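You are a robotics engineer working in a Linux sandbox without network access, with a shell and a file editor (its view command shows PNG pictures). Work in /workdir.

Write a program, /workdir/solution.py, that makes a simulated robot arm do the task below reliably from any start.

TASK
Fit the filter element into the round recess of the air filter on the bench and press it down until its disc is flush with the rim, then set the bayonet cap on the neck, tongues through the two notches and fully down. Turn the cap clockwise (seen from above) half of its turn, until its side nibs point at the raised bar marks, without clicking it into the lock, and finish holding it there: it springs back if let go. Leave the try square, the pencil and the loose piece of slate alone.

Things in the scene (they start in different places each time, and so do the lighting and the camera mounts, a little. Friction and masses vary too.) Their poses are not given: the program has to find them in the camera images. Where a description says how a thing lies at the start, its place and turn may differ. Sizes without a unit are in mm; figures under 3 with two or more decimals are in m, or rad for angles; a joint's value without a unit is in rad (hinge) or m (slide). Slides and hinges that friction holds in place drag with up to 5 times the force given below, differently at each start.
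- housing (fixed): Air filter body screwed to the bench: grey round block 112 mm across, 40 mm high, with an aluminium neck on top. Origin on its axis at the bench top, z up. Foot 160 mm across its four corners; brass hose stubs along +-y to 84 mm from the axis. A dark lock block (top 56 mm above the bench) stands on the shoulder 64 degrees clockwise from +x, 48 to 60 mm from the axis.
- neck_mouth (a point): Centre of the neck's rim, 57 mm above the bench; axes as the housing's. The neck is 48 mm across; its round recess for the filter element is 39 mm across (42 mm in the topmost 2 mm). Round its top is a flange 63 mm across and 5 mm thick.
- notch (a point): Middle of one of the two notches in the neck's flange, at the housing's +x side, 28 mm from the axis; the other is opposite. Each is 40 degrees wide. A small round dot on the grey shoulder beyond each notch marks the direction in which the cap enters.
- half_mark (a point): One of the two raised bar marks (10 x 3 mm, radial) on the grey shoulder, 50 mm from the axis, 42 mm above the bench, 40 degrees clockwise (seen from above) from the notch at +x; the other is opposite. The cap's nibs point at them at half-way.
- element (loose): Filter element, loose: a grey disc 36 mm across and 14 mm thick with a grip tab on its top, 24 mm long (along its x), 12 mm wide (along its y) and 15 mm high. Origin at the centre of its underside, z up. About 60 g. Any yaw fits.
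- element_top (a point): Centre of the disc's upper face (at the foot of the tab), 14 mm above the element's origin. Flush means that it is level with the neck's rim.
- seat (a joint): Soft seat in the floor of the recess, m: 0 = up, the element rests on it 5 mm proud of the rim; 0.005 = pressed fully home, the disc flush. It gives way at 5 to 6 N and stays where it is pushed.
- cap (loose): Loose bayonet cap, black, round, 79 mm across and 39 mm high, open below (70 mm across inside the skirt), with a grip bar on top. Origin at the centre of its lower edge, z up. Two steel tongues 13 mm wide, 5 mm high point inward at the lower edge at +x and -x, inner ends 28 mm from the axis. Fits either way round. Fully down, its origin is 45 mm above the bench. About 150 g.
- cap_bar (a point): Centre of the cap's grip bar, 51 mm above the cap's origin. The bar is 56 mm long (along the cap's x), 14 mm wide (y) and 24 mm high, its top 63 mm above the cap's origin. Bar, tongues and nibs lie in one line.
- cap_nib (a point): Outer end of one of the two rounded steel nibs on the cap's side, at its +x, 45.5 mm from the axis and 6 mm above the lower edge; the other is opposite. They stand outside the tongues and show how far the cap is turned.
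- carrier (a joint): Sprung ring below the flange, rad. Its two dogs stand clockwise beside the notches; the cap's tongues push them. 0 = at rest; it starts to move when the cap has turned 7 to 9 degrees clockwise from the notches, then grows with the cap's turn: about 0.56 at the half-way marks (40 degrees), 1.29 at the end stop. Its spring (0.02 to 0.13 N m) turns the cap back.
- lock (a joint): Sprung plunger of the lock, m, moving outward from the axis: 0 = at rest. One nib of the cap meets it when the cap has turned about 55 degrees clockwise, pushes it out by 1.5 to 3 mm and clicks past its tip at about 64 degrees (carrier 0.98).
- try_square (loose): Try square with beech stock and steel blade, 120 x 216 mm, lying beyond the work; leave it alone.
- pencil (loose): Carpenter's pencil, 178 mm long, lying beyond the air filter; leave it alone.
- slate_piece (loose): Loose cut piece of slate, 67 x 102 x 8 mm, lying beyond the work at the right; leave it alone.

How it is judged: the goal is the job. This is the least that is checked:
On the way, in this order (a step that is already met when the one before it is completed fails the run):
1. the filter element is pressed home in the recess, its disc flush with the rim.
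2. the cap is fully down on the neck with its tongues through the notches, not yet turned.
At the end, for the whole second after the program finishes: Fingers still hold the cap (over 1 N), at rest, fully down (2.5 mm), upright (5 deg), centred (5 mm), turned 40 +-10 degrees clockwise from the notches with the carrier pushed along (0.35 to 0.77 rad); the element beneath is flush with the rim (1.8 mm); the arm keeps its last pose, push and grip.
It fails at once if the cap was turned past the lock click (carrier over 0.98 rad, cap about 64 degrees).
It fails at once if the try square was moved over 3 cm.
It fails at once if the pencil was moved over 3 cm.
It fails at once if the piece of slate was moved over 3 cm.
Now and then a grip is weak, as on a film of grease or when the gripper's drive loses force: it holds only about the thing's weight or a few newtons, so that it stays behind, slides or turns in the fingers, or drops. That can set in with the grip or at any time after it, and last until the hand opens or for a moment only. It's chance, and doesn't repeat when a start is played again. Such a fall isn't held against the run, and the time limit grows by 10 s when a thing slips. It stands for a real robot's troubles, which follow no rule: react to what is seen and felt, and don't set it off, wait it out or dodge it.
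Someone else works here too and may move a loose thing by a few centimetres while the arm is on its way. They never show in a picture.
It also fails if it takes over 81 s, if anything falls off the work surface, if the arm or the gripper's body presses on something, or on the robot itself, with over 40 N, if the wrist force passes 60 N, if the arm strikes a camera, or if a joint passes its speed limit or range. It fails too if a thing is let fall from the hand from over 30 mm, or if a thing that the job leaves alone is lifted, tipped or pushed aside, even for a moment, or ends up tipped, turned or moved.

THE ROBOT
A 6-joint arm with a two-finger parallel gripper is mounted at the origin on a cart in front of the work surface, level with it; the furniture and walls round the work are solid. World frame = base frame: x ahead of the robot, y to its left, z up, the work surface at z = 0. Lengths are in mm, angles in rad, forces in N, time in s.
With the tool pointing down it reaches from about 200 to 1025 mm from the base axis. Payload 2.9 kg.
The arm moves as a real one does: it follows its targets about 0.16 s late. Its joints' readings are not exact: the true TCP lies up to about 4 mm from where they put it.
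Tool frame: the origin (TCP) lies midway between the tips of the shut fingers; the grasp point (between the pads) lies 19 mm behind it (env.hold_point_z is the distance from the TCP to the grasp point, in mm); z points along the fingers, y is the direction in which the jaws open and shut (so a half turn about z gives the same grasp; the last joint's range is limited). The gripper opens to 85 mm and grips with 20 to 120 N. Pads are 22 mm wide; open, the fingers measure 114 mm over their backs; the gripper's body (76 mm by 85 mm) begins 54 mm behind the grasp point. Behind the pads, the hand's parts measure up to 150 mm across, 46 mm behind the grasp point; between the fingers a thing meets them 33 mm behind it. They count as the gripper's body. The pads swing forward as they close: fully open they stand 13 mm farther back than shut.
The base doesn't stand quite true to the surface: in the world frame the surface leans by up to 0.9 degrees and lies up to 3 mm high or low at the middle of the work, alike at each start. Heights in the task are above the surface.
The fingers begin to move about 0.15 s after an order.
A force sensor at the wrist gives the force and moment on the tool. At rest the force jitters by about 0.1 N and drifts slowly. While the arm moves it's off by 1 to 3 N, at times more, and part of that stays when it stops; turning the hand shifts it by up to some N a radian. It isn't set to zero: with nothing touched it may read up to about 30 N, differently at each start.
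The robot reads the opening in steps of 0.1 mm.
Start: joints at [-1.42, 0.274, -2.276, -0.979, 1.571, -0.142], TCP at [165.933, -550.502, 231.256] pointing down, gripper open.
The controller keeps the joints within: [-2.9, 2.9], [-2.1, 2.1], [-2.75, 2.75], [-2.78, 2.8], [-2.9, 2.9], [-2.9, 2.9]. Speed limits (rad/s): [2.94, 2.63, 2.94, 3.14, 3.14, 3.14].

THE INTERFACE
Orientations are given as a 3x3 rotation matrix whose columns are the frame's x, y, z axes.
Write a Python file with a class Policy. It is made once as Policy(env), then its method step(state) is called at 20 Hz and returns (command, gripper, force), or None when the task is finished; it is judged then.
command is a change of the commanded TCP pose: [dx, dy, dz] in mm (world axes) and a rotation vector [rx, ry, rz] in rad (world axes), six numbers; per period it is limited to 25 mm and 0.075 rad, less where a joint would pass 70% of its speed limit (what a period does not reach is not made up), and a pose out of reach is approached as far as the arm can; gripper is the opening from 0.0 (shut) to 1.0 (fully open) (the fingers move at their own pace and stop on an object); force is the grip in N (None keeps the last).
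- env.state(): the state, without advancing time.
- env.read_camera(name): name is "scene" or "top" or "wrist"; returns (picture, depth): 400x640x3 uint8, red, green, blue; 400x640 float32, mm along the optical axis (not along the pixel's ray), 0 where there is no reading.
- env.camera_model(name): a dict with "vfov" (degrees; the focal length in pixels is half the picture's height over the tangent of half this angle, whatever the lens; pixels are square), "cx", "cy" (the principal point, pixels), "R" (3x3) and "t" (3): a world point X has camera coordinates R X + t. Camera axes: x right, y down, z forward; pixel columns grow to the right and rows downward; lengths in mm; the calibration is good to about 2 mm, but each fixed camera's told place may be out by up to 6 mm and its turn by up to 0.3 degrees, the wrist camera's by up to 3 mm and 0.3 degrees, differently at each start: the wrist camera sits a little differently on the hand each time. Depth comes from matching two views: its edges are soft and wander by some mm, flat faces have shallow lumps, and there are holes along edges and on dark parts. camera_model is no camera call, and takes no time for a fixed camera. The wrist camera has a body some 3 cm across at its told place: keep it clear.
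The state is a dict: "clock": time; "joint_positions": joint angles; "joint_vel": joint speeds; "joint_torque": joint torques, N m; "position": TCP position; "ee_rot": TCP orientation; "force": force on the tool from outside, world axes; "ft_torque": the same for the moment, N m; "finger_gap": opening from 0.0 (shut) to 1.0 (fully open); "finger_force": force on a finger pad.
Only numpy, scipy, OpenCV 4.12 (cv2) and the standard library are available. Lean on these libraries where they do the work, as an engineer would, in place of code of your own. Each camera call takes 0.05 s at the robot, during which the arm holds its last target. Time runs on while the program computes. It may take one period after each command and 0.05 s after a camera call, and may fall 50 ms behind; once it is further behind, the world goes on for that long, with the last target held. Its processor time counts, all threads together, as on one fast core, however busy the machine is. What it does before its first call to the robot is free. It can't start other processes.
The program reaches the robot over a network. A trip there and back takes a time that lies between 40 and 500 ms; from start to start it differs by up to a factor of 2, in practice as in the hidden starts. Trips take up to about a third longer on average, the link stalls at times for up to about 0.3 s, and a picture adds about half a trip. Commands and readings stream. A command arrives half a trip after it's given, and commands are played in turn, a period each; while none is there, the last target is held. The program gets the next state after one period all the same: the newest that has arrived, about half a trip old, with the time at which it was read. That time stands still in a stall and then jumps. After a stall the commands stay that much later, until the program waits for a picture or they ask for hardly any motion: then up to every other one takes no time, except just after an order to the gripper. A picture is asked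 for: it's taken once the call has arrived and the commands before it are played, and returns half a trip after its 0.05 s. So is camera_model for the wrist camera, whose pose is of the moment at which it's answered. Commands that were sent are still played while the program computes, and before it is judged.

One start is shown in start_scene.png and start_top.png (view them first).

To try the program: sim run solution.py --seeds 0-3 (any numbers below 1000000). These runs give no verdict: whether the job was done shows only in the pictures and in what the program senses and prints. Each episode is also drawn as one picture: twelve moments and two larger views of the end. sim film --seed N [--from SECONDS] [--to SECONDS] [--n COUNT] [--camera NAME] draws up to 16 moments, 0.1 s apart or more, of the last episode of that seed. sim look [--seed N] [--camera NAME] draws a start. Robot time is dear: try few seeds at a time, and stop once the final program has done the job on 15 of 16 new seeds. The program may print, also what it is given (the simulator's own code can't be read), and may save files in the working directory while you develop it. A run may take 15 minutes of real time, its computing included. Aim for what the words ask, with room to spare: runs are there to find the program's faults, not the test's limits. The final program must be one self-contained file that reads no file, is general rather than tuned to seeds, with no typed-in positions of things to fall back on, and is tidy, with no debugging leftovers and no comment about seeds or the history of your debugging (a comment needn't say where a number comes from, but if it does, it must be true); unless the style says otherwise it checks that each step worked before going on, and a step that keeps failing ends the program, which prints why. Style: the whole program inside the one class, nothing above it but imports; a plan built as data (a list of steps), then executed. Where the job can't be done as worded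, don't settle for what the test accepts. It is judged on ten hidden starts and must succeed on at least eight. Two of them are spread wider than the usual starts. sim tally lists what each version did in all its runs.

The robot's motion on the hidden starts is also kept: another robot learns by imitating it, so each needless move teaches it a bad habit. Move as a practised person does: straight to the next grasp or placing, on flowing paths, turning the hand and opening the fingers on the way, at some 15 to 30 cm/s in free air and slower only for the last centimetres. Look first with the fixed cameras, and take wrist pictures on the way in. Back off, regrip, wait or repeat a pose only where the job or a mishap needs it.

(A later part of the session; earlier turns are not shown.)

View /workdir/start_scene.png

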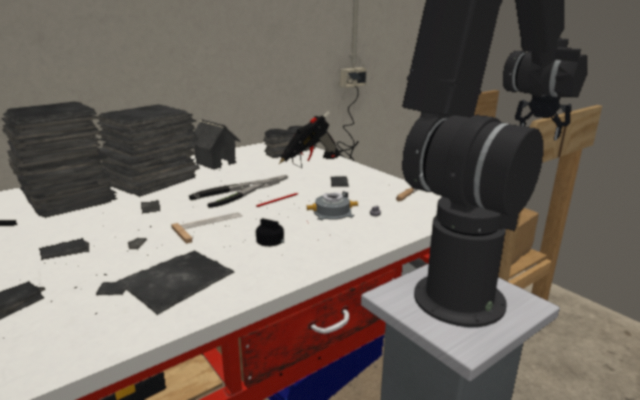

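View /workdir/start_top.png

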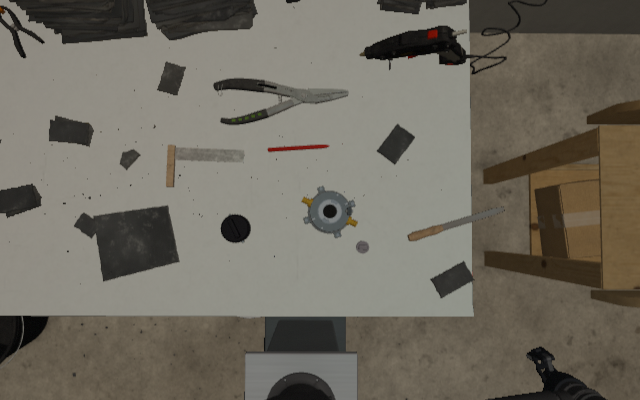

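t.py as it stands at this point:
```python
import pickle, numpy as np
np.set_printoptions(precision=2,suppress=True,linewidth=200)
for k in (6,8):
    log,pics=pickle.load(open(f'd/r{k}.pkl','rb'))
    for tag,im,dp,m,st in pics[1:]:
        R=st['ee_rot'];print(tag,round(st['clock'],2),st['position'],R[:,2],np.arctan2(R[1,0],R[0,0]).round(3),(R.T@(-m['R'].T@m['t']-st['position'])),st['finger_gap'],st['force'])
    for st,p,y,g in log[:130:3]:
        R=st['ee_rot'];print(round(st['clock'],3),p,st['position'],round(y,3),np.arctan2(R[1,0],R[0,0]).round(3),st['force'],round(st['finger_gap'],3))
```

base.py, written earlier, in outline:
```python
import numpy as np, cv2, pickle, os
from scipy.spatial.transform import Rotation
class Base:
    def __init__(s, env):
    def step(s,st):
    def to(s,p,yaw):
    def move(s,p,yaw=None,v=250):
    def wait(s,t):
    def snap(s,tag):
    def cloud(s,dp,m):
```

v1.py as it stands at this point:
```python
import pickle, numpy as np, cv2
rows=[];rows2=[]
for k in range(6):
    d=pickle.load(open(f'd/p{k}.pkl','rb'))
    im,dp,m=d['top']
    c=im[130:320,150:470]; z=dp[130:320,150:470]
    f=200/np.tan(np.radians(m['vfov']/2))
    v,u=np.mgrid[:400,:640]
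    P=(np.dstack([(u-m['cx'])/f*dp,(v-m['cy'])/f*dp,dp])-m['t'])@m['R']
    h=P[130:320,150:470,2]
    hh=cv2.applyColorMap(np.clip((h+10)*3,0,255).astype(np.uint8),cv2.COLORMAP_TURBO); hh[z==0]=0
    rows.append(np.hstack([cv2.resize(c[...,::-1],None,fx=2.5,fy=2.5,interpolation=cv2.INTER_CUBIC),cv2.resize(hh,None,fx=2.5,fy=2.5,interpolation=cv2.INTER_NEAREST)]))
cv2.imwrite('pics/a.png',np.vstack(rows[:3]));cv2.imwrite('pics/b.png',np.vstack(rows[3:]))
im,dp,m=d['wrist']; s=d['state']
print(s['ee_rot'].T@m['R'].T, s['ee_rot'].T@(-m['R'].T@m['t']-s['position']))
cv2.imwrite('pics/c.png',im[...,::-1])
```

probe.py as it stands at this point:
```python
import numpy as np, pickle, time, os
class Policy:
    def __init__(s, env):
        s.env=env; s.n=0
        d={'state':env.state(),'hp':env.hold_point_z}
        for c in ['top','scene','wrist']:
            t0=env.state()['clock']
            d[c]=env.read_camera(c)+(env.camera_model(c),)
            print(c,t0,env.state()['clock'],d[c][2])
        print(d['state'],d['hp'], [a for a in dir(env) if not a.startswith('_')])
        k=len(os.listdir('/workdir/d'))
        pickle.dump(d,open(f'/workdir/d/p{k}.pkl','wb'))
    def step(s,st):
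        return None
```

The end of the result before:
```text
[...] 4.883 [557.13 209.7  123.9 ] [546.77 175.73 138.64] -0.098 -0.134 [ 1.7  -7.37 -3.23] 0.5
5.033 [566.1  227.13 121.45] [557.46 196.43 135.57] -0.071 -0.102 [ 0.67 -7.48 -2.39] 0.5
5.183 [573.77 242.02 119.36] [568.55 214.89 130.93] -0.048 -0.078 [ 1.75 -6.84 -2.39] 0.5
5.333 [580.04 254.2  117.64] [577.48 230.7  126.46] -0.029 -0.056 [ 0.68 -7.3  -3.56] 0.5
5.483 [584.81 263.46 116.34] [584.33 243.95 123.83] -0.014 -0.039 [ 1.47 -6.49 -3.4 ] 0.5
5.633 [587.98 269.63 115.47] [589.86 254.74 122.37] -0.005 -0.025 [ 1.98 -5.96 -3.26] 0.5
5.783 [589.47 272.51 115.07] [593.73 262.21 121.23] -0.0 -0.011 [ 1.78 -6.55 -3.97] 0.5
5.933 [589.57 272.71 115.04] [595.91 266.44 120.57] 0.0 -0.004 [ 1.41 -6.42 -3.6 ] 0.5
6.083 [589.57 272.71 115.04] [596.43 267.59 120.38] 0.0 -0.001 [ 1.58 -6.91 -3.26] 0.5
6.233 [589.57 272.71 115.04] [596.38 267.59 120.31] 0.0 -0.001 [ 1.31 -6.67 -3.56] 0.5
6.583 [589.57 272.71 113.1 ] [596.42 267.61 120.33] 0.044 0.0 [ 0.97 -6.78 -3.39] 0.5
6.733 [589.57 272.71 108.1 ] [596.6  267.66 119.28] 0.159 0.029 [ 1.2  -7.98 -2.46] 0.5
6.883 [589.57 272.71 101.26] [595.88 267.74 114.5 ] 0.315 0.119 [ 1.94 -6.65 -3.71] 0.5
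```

```bash
cd /workdir; cat > t.py <<'E'
import pickle, numpy as np
np.set_printoptions(precision=3,suppress=True,linewidth=200)
for k in (6,):
    log,pics=pickle.load(open(f'd/r{k}.pkl','rb'))
    for st,p,y,g in log[:400:8]:
        print(round(st['clock'],3),np.hypot(*st['position'][:2]).round(),st['position'][2].round(),st['joint_positions'])
E
python3 t.py
```

```text
0.0 575.0 231.0 [-1.42   0.274 -2.276 -0.978  1.571 -0.142]
0.492 573.0 230.0 [-1.42   0.273 -2.282 -0.982  1.571 -0.142]
0.883 550.0 227.0 [-1.395  0.243 -2.346 -1.017  1.571 -0.161]
1.292 509.0 221.0 [-1.348  0.196 -2.455 -1.08   1.571 -0.188]
1.692 459.0 212.0 [-1.271  0.142 -2.59  -1.161  1.571 -0.21 ]
2.092 404.0 201.0 [-1.151  0.095 -2.734 -1.254  1.571 -0.213]
2.492 383.0 210.0 [-0.962 -0.01  -2.751 -1.149  1.571 -0.16 ]
2.892 371.0 215.0 [-0.726 -0.077 -2.751 -1.062  1.571 -0.064]
3.292 371.0 212.0 [-0.464 -0.066 -2.751 -1.069  1.571  0.056]
3.692 383.0 196.0 [-0.212  0.037 -2.743 -1.152  1.578  0.171]
4.092 419.0 186.0 [ 0.     0.152 -2.677 -1.203  1.583  0.257]
4.492 460.0 177.0 [ 0.159  0.249 -2.585 -1.211  1.586  0.307]
4.892 502.0 168.0 [ 0.265  0.332 -2.485 -1.194  1.59   0.336]
5.292 529.0 162.0 [ 0.327  0.381 -2.417 -1.172  1.592  0.345]
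5.692 538.0 160.0 [ 0.347  0.397 -2.393 -1.164  1.592  0.346]
6.242 538.0 160.0 [ 0.347  0.397 -2.393 -1.163  1.592  0.347]
6.65 539.0 148.0 [ 0.354  0.432 -2.393 -1.192  1.584  0.084]
7.042 543.0 131.0 [ 0.364  0.49  -2.394 -1.26   1.561 -0.309]
7.45 540.0 125.0 [ 0.366  0.508 -2.404 -1.288  1.55  -0.429]
8.008 535.0 128.0 [ 0.366  0.489 -2.407 -1.258  1.547 -0.433]
8.408 538.0 156.0 [ 0.364  0.412 -2.395 -1.184  1.547 -0.433]
8.808 526.0 162.0 [ 0.263  0.38  -2.42  -1.174  1.547 -0.356]
9.208 517.0 172.0 [ 0.09   0.335 -2.436 -1.143  1.552 -0.233]
9.608 518.0 181.0 [-0.093  0.306 -2.418 -1.088  1.56  -0.097]
10.008 532.0 189.0 [-0.194  0.303 -2.378 -1.047  1.569 -0.008]
10.408 543.0 195.0 [-0.252  0.303 -2.347 -1.023  1.574  0.045]
10.983 546.0 192.0 [-0.253  0.318 -2.347 -1.044  1.575  0.047]
11.375 544.0 159.0 [-0.253  0.406 -2.371 -1.144  1.575  0.047]
11.942 543.0 159.0 [-0.253  0.403 -2.374 -1.145  1.575  0.047]
12.333 543.0 190.0 [-0.254  0.319 -2.354 -1.047  1.575  0.047]
12.742 549.0 191.0 [-0.346  0.324 -2.341 -1.043  1.571 -0.131]
13.133 568.0 187.0 [-0.49   0.363 -2.296 -1.042  1.555 -0.416]
13.542 581.0 183.0 [-0.552  0.391 -2.264 -1.037  1.544 -0.546]
14.1 581.0 180.0 [-0.552  0.397 -2.262 -1.037  1.54  -0.566]
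14.508 585.0 169.0 [-0.552  0.437 -2.272 -1.103  1.526 -0.875]
14.9 584.0 150.0 [-0.547  0.492 -2.296 -1.199  1.515 -1.257]
15.3 582.0 146.0 [-0.543  0.504 -2.307 -1.225  1.514 -1.34 ]
15.875 576.0 152.0 [-0.541  0.474 -2.309 -1.184  1.514 -1.341]
```

```bash
cd /workdir; cat > t.py <<'E'
import pickle, numpy as np
np.set_printoptions(precision=3,suppress=True,linewidth=200)
Q=[];P=[]
for k in (6,7,8):
    log,pics=pickle.load(open(f'd/r{k}.pkl','rb'))
    for st,p,y,g in log:
        if abs(st['joint_positions'][4]-1.571)<.003: Q.append(st['joint_positions']);P.append(st['position'])
Q=np.array(Q);P=np.array(P)
r=P[:,0]*np.cos(Q[:,0])+P[:,1]*np.sin(Q[:,0]); l=-P[:,0]*np.sin(Q[:,0])+P[:,1]*np.cos(Q[:,0]); print(l.mean(),l.std())
def B(Q):
    a=Q[:,1];b=a-Q[:,2];c=b+Q[:,3]
    return np.c_[np.exp(1j*a),np.exp(1j*b),np.exp(1j*c),np.ones(len(a))]
c=np.linalg.lstsq(B(Q),P[:,2]+1j*r,rcond=None)[0];print(c,abs(B(Q)@c-P[:,2]-1j*r).max())
for q2 in np.arange(-.2,1.6,.1):
    q=np.array([[0,q2,-2.75,np.pi/2-q2-2.75]]);w=B(q)@c;print(round(q2,2),q[0,3].round(2),np.hypot(w.imag,l.mean()).round(),w.real.round())
E
python3 t.py
```

```text
81.60556553790569 0.18319803121672518
[458.04   -0.j    366.68   -0.j    240.655+226.9j   321.53   +0.005j] 0.000781031623266989
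-0.2 -0.98 [363.] [239.]
-0.1 -1.08 [377.] [227.]
0.0 -1.18 [389.] [214.]
0.1 -1.28 [400.] [199.]
0.2 -1.38 [410.] [184.]
0.3 -1.48 [418.] [167.]
0.4 -1.58 [424.] [150.]
0.5 -1.68 [428.] [132.]
0.6 -1.78 [431.] [114.]
0.7 -1.88 [432.] [96.]
0.8 -1.98 [431.] [77.]
0.9 -2.08 [429.] [59.]
1.0 -2.18 [424.] [41.]
1.1 -2.28 [418.] [24.]
1.2 -2.38 [411.] [7.]
1.3 -2.48 [401.] [-8.]
1.4 -2.58 [390.] [-23.]
1.5 -2.68 [378.] [-37.]
```

```bash
cd /workdir; cat > v4.py <<'E'
import pickle, numpy as np, cv2, sys
from base import Base
rows=[]
for k in (6,7,8):
    log,pics=pickle.load(open(f'd/r{k}.pkl','rb'))
    r=[]
    for i,(c,s) in zip((2,4,6),[((290,215),70),((315,230),130),((280,205),105)]):
        tag,im,dp,m,st=pics[i]
        g=(255*(im/255.)**.6*1.2).clip(0,255).astype(np.uint8)
        r.append(cv2.resize(g[c[1]-s:c[1]+s,c[0]-s:c[0]+s,::-1],(560,560),interpolation=cv2.INTER_CUBIC))
    rows.append(np.hstack(r))
cv2.imwrite('pics/a.png',np.vstack(rows))
E
python3 v4.py; sed -i "s#for c in \['top','scene','wrist'\]#for c in ['top']#; /print(/d; s#k=len(os.listdir('/workdir/d'))#k=abs(int(d['state']['force'][0]*1e6))#; s#d/p{k}#d/t{k}#" probe.py; sim run probe.py --seeds 10-33 | tail -3; ls d
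```

View /workdir/pics/a.png

```text
seed 33: ran (1.43 s)
  peaks (forces smoothed over 0.04 s; joint_speed as a share of its limit): {'wrist_N': 0.03, 'joint_speed': 0.0}
24 run
p0.pkl
p1.pkl
p2.pkl
p3.pkl
p4.pkl
p5.pkl
r6.pkl
r7.pkl
r8.pkl
t10409047.pkl
t10816655.pkl
t1400450.pkl
t1724371.pkl
t1955470.pkl
t2168703.pkl
t2330653.pkl
t2768510.pkl
t3394243.pkl
t3469121.pkl
t3469960.pkl
t3509303.pkl
t4460538.pkl
t4505805.pkl
t4659614.pkl
t5187430.pkl
t5289902.pkl
t571434.pkl
t5979895.pkl
t6264383.pkl
t7507682.pkl
t821277.pkl
t8612659.pkl
t8916769.pkl
```

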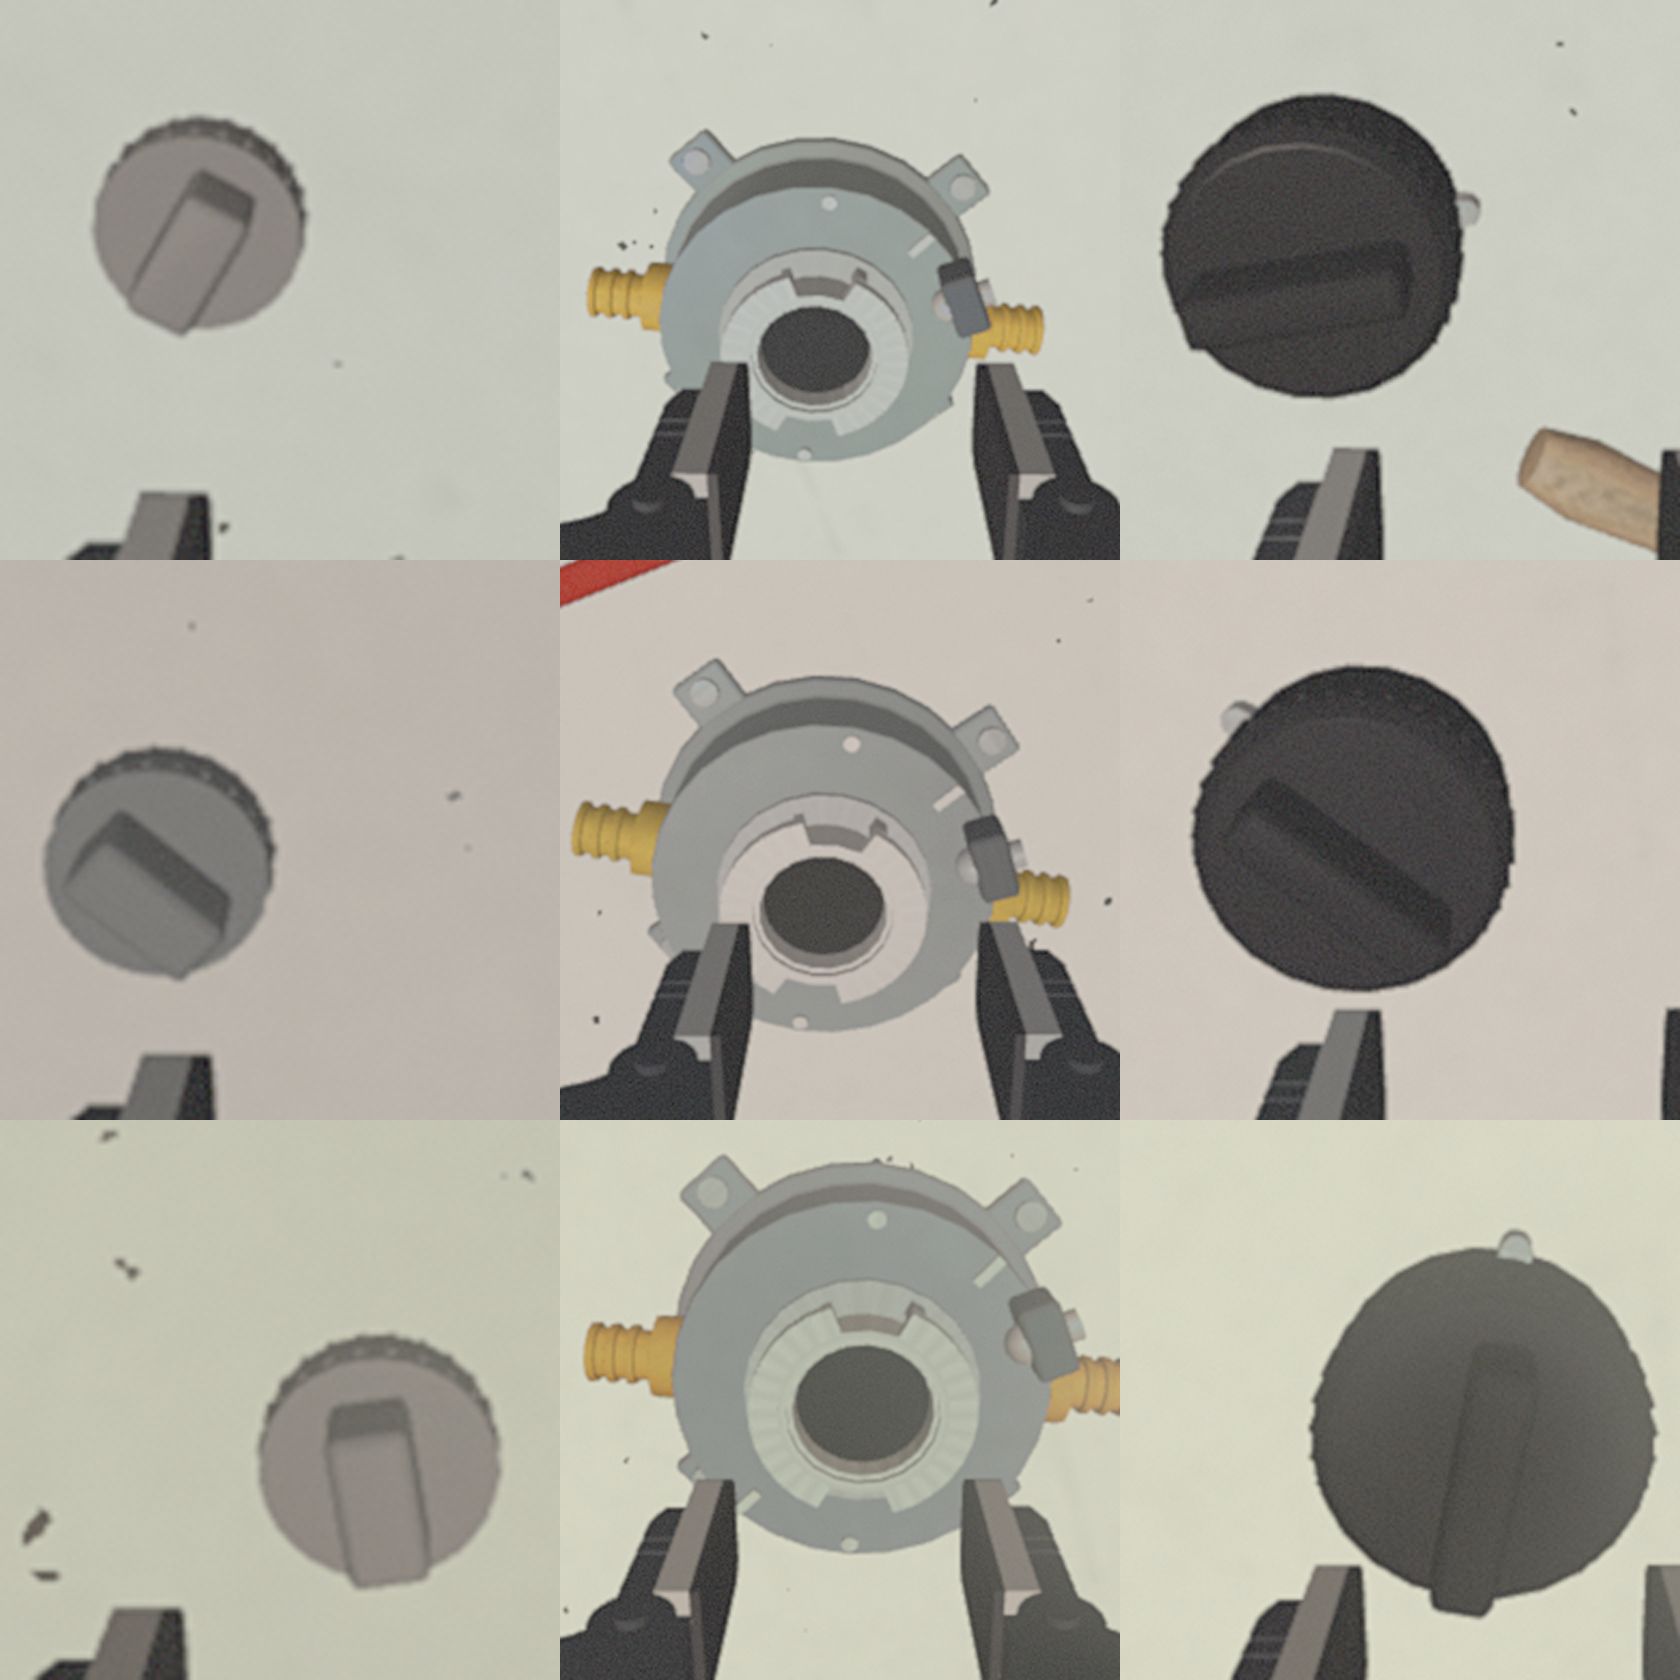

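```bash
cd /workdir; cat > t.py <<'E'
from base import *
import glob,io,contextlib
T=[]
for f in sorted(glob.glob('d/[pt]*.pkl')):
    d=pickle.load(open(f,'rb'))
    b=io.StringIO()
    with contextlib.redirect_stdout(b): o=Base.survey(Base.__new__(Base),*d['top'])
    l=b.getvalue().split('\n')
    print({k:(v[:2].round().tolist(),int(np.hypot(*v[:2]))) for k,v in o.items()},[round(float(x),2) for x in l[2].split()[-2:]],[round(float(x),2) for x in l[1].split()[-2:]])
    T.append(d['top'][0][130:310,180:460,::-1])
cv2.imwrite('pics/a.png',np.vstack([np.hstack(T[i:i+5]) for i in range(0,30,5)]))
E
python3 t.py
cat > fit.py <<'E'
import numpy as np, cv2, pickle, time
from scipy.optimize import least_squares
from scipy.spatial.transform import Rotation
from base import Base
def cyl(r,z,R,z0,z1):
    a=r-R;b=abs(z-(z0+z1)/2)-(z1-z0)/2
    return np.hypot(np.maximum(a,0),np.maximum(b,0))+np.minimum(np.maximum(a,b),0)
def box(p,c,h):
    q=abs(p-c)-h
    return np.linalg.norm(np.maximum(q,0),axis=-1)+np.minimum(q.max(-1),0)
def sdf(n,p):
    r=np.hypot(p[...,0],p[...,1]);z=p[...,2]
    if n=='element': return np.minimum(cyl(r,z,18,0,14),box(p,[0,0,14.5],[12,6,14.5]))
    if n=='cap': return np.minimum(cyl(r,z,39.5,0,39),box(p,[0,0,40],[28,7,23]))
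    a=np.arctan2(abs(p[...,1]),abs(p[...,0]))
    fl=np.maximum(cyl(r,z,31.5,52,57),(np.radians(20)-a)*r)
    d=np.maximum(np.minimum(fl,cyl(r,z,24,30,57)),-cyl(r,z,20,48,80))
    return np.minimum(d,cyl(r,z,56,0,40))
if __name__=='__main__':
  np.set_printoptions(precision=2,suppress=True,linewidth=200)
  rows=[]
  for k in (6,7,8):
    log,pics=pickle.load(open(f'd/r{k}.pkl','rb'))
    import io,contextlib
    with contextlib.redirect_stdout(io.StringIO()): o=Base.survey(Base.__new__(Base),*pics[0][1:4])
    row=[]
    for tag,im,dp,m,st in pics[1:]:
        P=Base.cloud(None,dp,m); c=o[tag].copy(); R={'element':18,'cap':40,'housing':56}[tag]
        ok=(dp>0)&(P[...,2]<75)&(np.hypot(*(P[...,:2]-c[:2]).T).T<R+30)
        zb=np.percentile(P[ok][:,2],20); ok&=P[...,2]>zb+8
        c[:2]=np.median(P[ok][:,:2],0);c[2]=zb
        Q=P[ok];Q=Q[np.hypot(*(Q[:,:2]-c[:2]).T)<R+8]; Q=Q[::max(1,len(Q)//1500)]
        best=None
        for y in np.arange(0,np.pi,np.pi/6):
            f=lambda x: sdf(tag,Rotation.from_rotvec([0,0,-x[3]]).apply(Q-x[:3]))
            r=least_squares(f,np.r_[c,y],loss='soft_l1',f_scale=.7,x_scale=[1,1,1,.04])
            if best is None or r.cost<best.cost: best=r
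        x=best.x; print(k,tag,o[tag],x[:3],np.degrees(x[3])%180,round(zb,1),np.median(abs(best.fun)))
        L=Rotation.from_rotvec([0,0,-x[3]]).apply(P[(dp>0)]-x[:3])
        img=np.zeros((300,400,3),np.uint8); s=5
        rr=np.hypot(L[:,0],L[:,1]); u=(rr*s).astype(int);v=(300-(L[:,2]+3)*4).astype(int);g=(u<400)&(v>=0)&(v<300)
        img[v[g],u[g]]=255
        for a in range(0,80,10): img[:,a*s,1]|=90; img[np.clip(300-(a+3)*4,0,299),:,1]|=90
        row.append(img)
    rows.append(np.hstack(row[1::2]))
  cv2.imwrite('pics/b.png',np.vstack(rows))
E
python3 fit.py
```

View /workdir/pics/a.png

View /workdir/pics/b.png

```text
{'housing': ([502.0, -23.0], 502), 'cap': ([491.0, -206.0], 532), 'element': ([432.0, 294.0], 522)} [0.16, 0.42] [0.06, 0.24]
{'housing': ([505.0, 54.0], 507), 'cap': ([555.0, -123.0], 568), 'element': ([416.0, 227.0], 473)} [0.15, 0.37] [0.04, 0.26]
{'housing': ([654.0, -56.0], 656), 'cap': ([449.0, -173.0], 480), 'element': ([463.0, 176.0], 495)} [0.08, 0.44] [0.05, 0.26]
{'housing': ([477.0, 73.0], 482), 'cap': ([475.0, -167.0], 503), 'element': ([590.0, 273.0], 649)} [0.09, 0.4] [0.05, 0.27]
{'housing': ([500.0, -15.0], 499), 'cap': ([493.0, 226.0], 542), 'element': ([518.0, -250.0], 575)} [0.2, 0.39] [0.04, 0.28]
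{'housing': ([570.0, 5.0], 570), 'cap': ([521.0, -239.0], 573), 'element': ([501.0, 245.0], 557)} [0.09, 0.37] [0.04, 0.27]
{'housing': ([633.0, -68.0], 636), 'cap': ([429.0, 263.0], 503), 'element': ([390.0, -249.0], 462)} [0.2, 0.45] [0.07, 0.24]
{'housing': ([655.0, 90.0], 661), 'cap': ([557.0, -209.0], 595), 'element': ([411.0, 226.0], 468)} [0.18, 0.34] [0.04, 0.32]
{'housing': ([467.0, 49.0], 469), 'cap': ([586.0, -214.0], 623), 'element': ([516.0, 214.0], 558)} [0.17, 0.35] [0.04, 0.31]
{'housing': ([492.0, -36.0], 493), 'cap': ([461.0, 216.0], 508), 'element': ([431.0, -243.0], 494)} [0.26, 0.39] [0.03, 0.28]
{'housing': ([419.0, -29.0], 419), 'cap': ([486.0, 251.0], 546), 'element': ([381.0, -330.0], 504)} [0.14, 0.39] [0.08, 0.25]
{'housing': ([570.0, -57.0], 573), 'cap': ([578.0, -219.0], 618), 'element': ([469.0, 184.0], 503)} [0.11, 0.46] [0.05, 0.3]
{'housing': ([547.0, -71.0], 551), 'cap': ([398.0, -301.0], 498), 'element': ([619.0, 206.0], 652)} [0.09, 0.45] [0.04, 0.25]
{'housing': ([516.0, -55.0], 518), 'cap': ([400.0, -219.0], 455), 'element': ([437.0, 138.0], 458)} [0.12, 0.45] [0.08, 0.28]
{'housing': ([601.0, 19.0], 600), 'cap': ([388.0, 206.0], 439), 'element': ([422.0, -342.0], 543)} [0.09, 0.38] [0.05, 0.28]
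{'housing': ([530.0, -52.0], 532), 'cap': ([488.0, 271.0], 558), 'element': ([386.0, -288.0], 481)} [0.12, 0.41] [0.05, 0.26]
{'housing': ([456.0, -38.0], 457), 'cap': ([596.0, -172.0], 620), 'element': ([565.0, 243.0], 615)} [0.13, 0.43] [0.05, 0.26]
{'housing': ([599.0, 55.0], 601), 'cap': ([626.0, 282.0], 686), 'element': ([492.0, -223.0], 540)} [0.15, 0.33] [0.05, 0.27]
{'housing': ([606.0, -64.0], 609), 'cap': ([629.0, 217.0], 665), 'element': ([705.0, 503.0], 866)} [0.35, 0.4] [0.04, 0.33]
{'housing': ([595.0, -69.0], 599), 'cap': ([442.0, 286.0], 526), 'element': ([534.0, -178.0], 562)} [0.12, 0.39] [0.05, 0.26]
{'housing': ([449.0, 99.0], 460), 'cap': ([538.0, -119.0], 550), 'element': ([555.0, 249.0], 608)} [0.21, 0.5] [0.04, 0.27]
{'housing': ([538.0, 44.0], 540), 'cap': ([438.0, 213.0], 487), 'element': ([502.0, -251.0], 561)} [0.12, 0.36] [0.06, 0.27]
{'housing': ([487.0, 32.0], 487), 'cap': ([566.0, 257.0], 621), 'element': ([464.0, -246.0], 525)} [0.14, 0.29] [0.04, 0.24]
{'housing': ([460.0, 34.0], 461), 'cap': ([379.0, -268.0], 464), 'element': ([534.0, 150.0], 554)} [0.21, 0.41] [0.07, 0.26]
{'housing': ([598.0, -102.0], 607), 'cap': ([442.0, -229.0], 497), 'element': ([404.0, 217.0], 458)} [0.13, 0.46] [0.03, 0.31]
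{'housing': ([485.0, -4.0], 484), 'cap': ([447.0, 282.0], 528), 'element': ([529.0, -237.0], 579)} [0.2, 0.36] [0.06, 0.24]
{'housing': ([490.0, 131.0], 507), 'cap': ([607.0, -185.0], 634), 'element': ([550.0, 280.0], 616)} [0.13, 0.39] [0.04, 0.28]
{'housing': ([456.0, -118.0], 471), 'cap': ([447.0, 217.0], 496), 'element': ([363.0, -259.0], 445)} [0.1, 0.46] [0.06, 0.26]
{'housing': ([566.0, -13.0], 565), 'cap': ([574.0, -175.0], 600), 'element': ([397.0, 198.0], 444)} [0.3, 0.4] [0.04, 0.22]
{'housing': ([516.0, -77.0], 521), 'cap': ([404.0, 267.0], 483), 'element': ([556.0, -215.0], 596)} [0.1, 0.32] [0.03, 0.31]
6 element [432.14 294.17   5.42] [434.56 283.4   -0.03] 15.115135087192284 -1.8 0.5470314237017062
6 element [432.14 294.17   5.42] [434.86 281.04   0.16] 12.798229543999582 -1.6 0.4833264988270187
6 housing [502.33 -22.5   -0.41] [489.52 -22.38  -4.65] 154.62201320420488 -6.3 0.7397082922727307
6 housing [502.33 -22.5   -0.41] [489.29 -22.03  -4.63] 156.35970051092775 -6.4 0.7424967498363095
6 cap [ 491.3  -206.15   -3.8 ] [ 480.37 -208.5    -8.04] 146.24014495939107 -9.7 0.5499227204637762
6 cap [ 491.3  -206.15   -3.8 ] [ 481.22 -208.94   -7.71] 145.25379141115988 -9.2 0.5385975245537367
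7 element [463.05 175.83   2.98] [451.06 175.26  -0.91] 94.51993214902329 -2.9 0.4788575619234221
7 element [463.05 175.83   2.98] [451.47 173.68  -0.47] 93.24213682059366 -2.4 0.4956952722383061
7 housing [654.34 -55.72  -0.94] [645.67 -53.26  -5.17] 153.7765042796065 -7.2 0.7202517854401478
7 housing [654.34 -55.72  -0.94] [645.68 -54.03  -4.78] 83.04210147241155 -6.7 0.7352702993169871
7 cap [ 448.53 -173.26   -2.93] [ 440.89 -172.38   -6.43] 95.3728490211952 -8.3 0.6149575592169345
7 cap [ 448.53 -173.26   -2.93] [ 441.39 -172.64   -6.85] 95.18321382334659 -8.7 0.53061913786199
8 element [589.57 272.71   5.04] [588.23 267.49   0.38] 57.11543917079148 -1.5 0.4918186734870922
8 element [589.57 272.71   5.04] [587.19 266.     0.8 ] 56.029597992584925 -1.1 0.47393088592686183
8 housing [477.09  73.22   1.35] [474.81  71.02  -1.86] 160.1597288836834 -3.0 0.6722747363799755
8 housing [477.09  73.22   1.35] [475.04  71.61  -1.71] 158.66686149889873 -2.9 0.691719394397893
8 cap [ 475.23 -167.37   -3.09] [ 473.76 -170.65   -6.23] 35.29642550717603 -7.7 0.6298934385096118
8 cap [ 475.23 -167.37   -3.09] [ 472.07 -171.77   -5.85] 33.81108228071274 -7.1 0.5493769990250676
```

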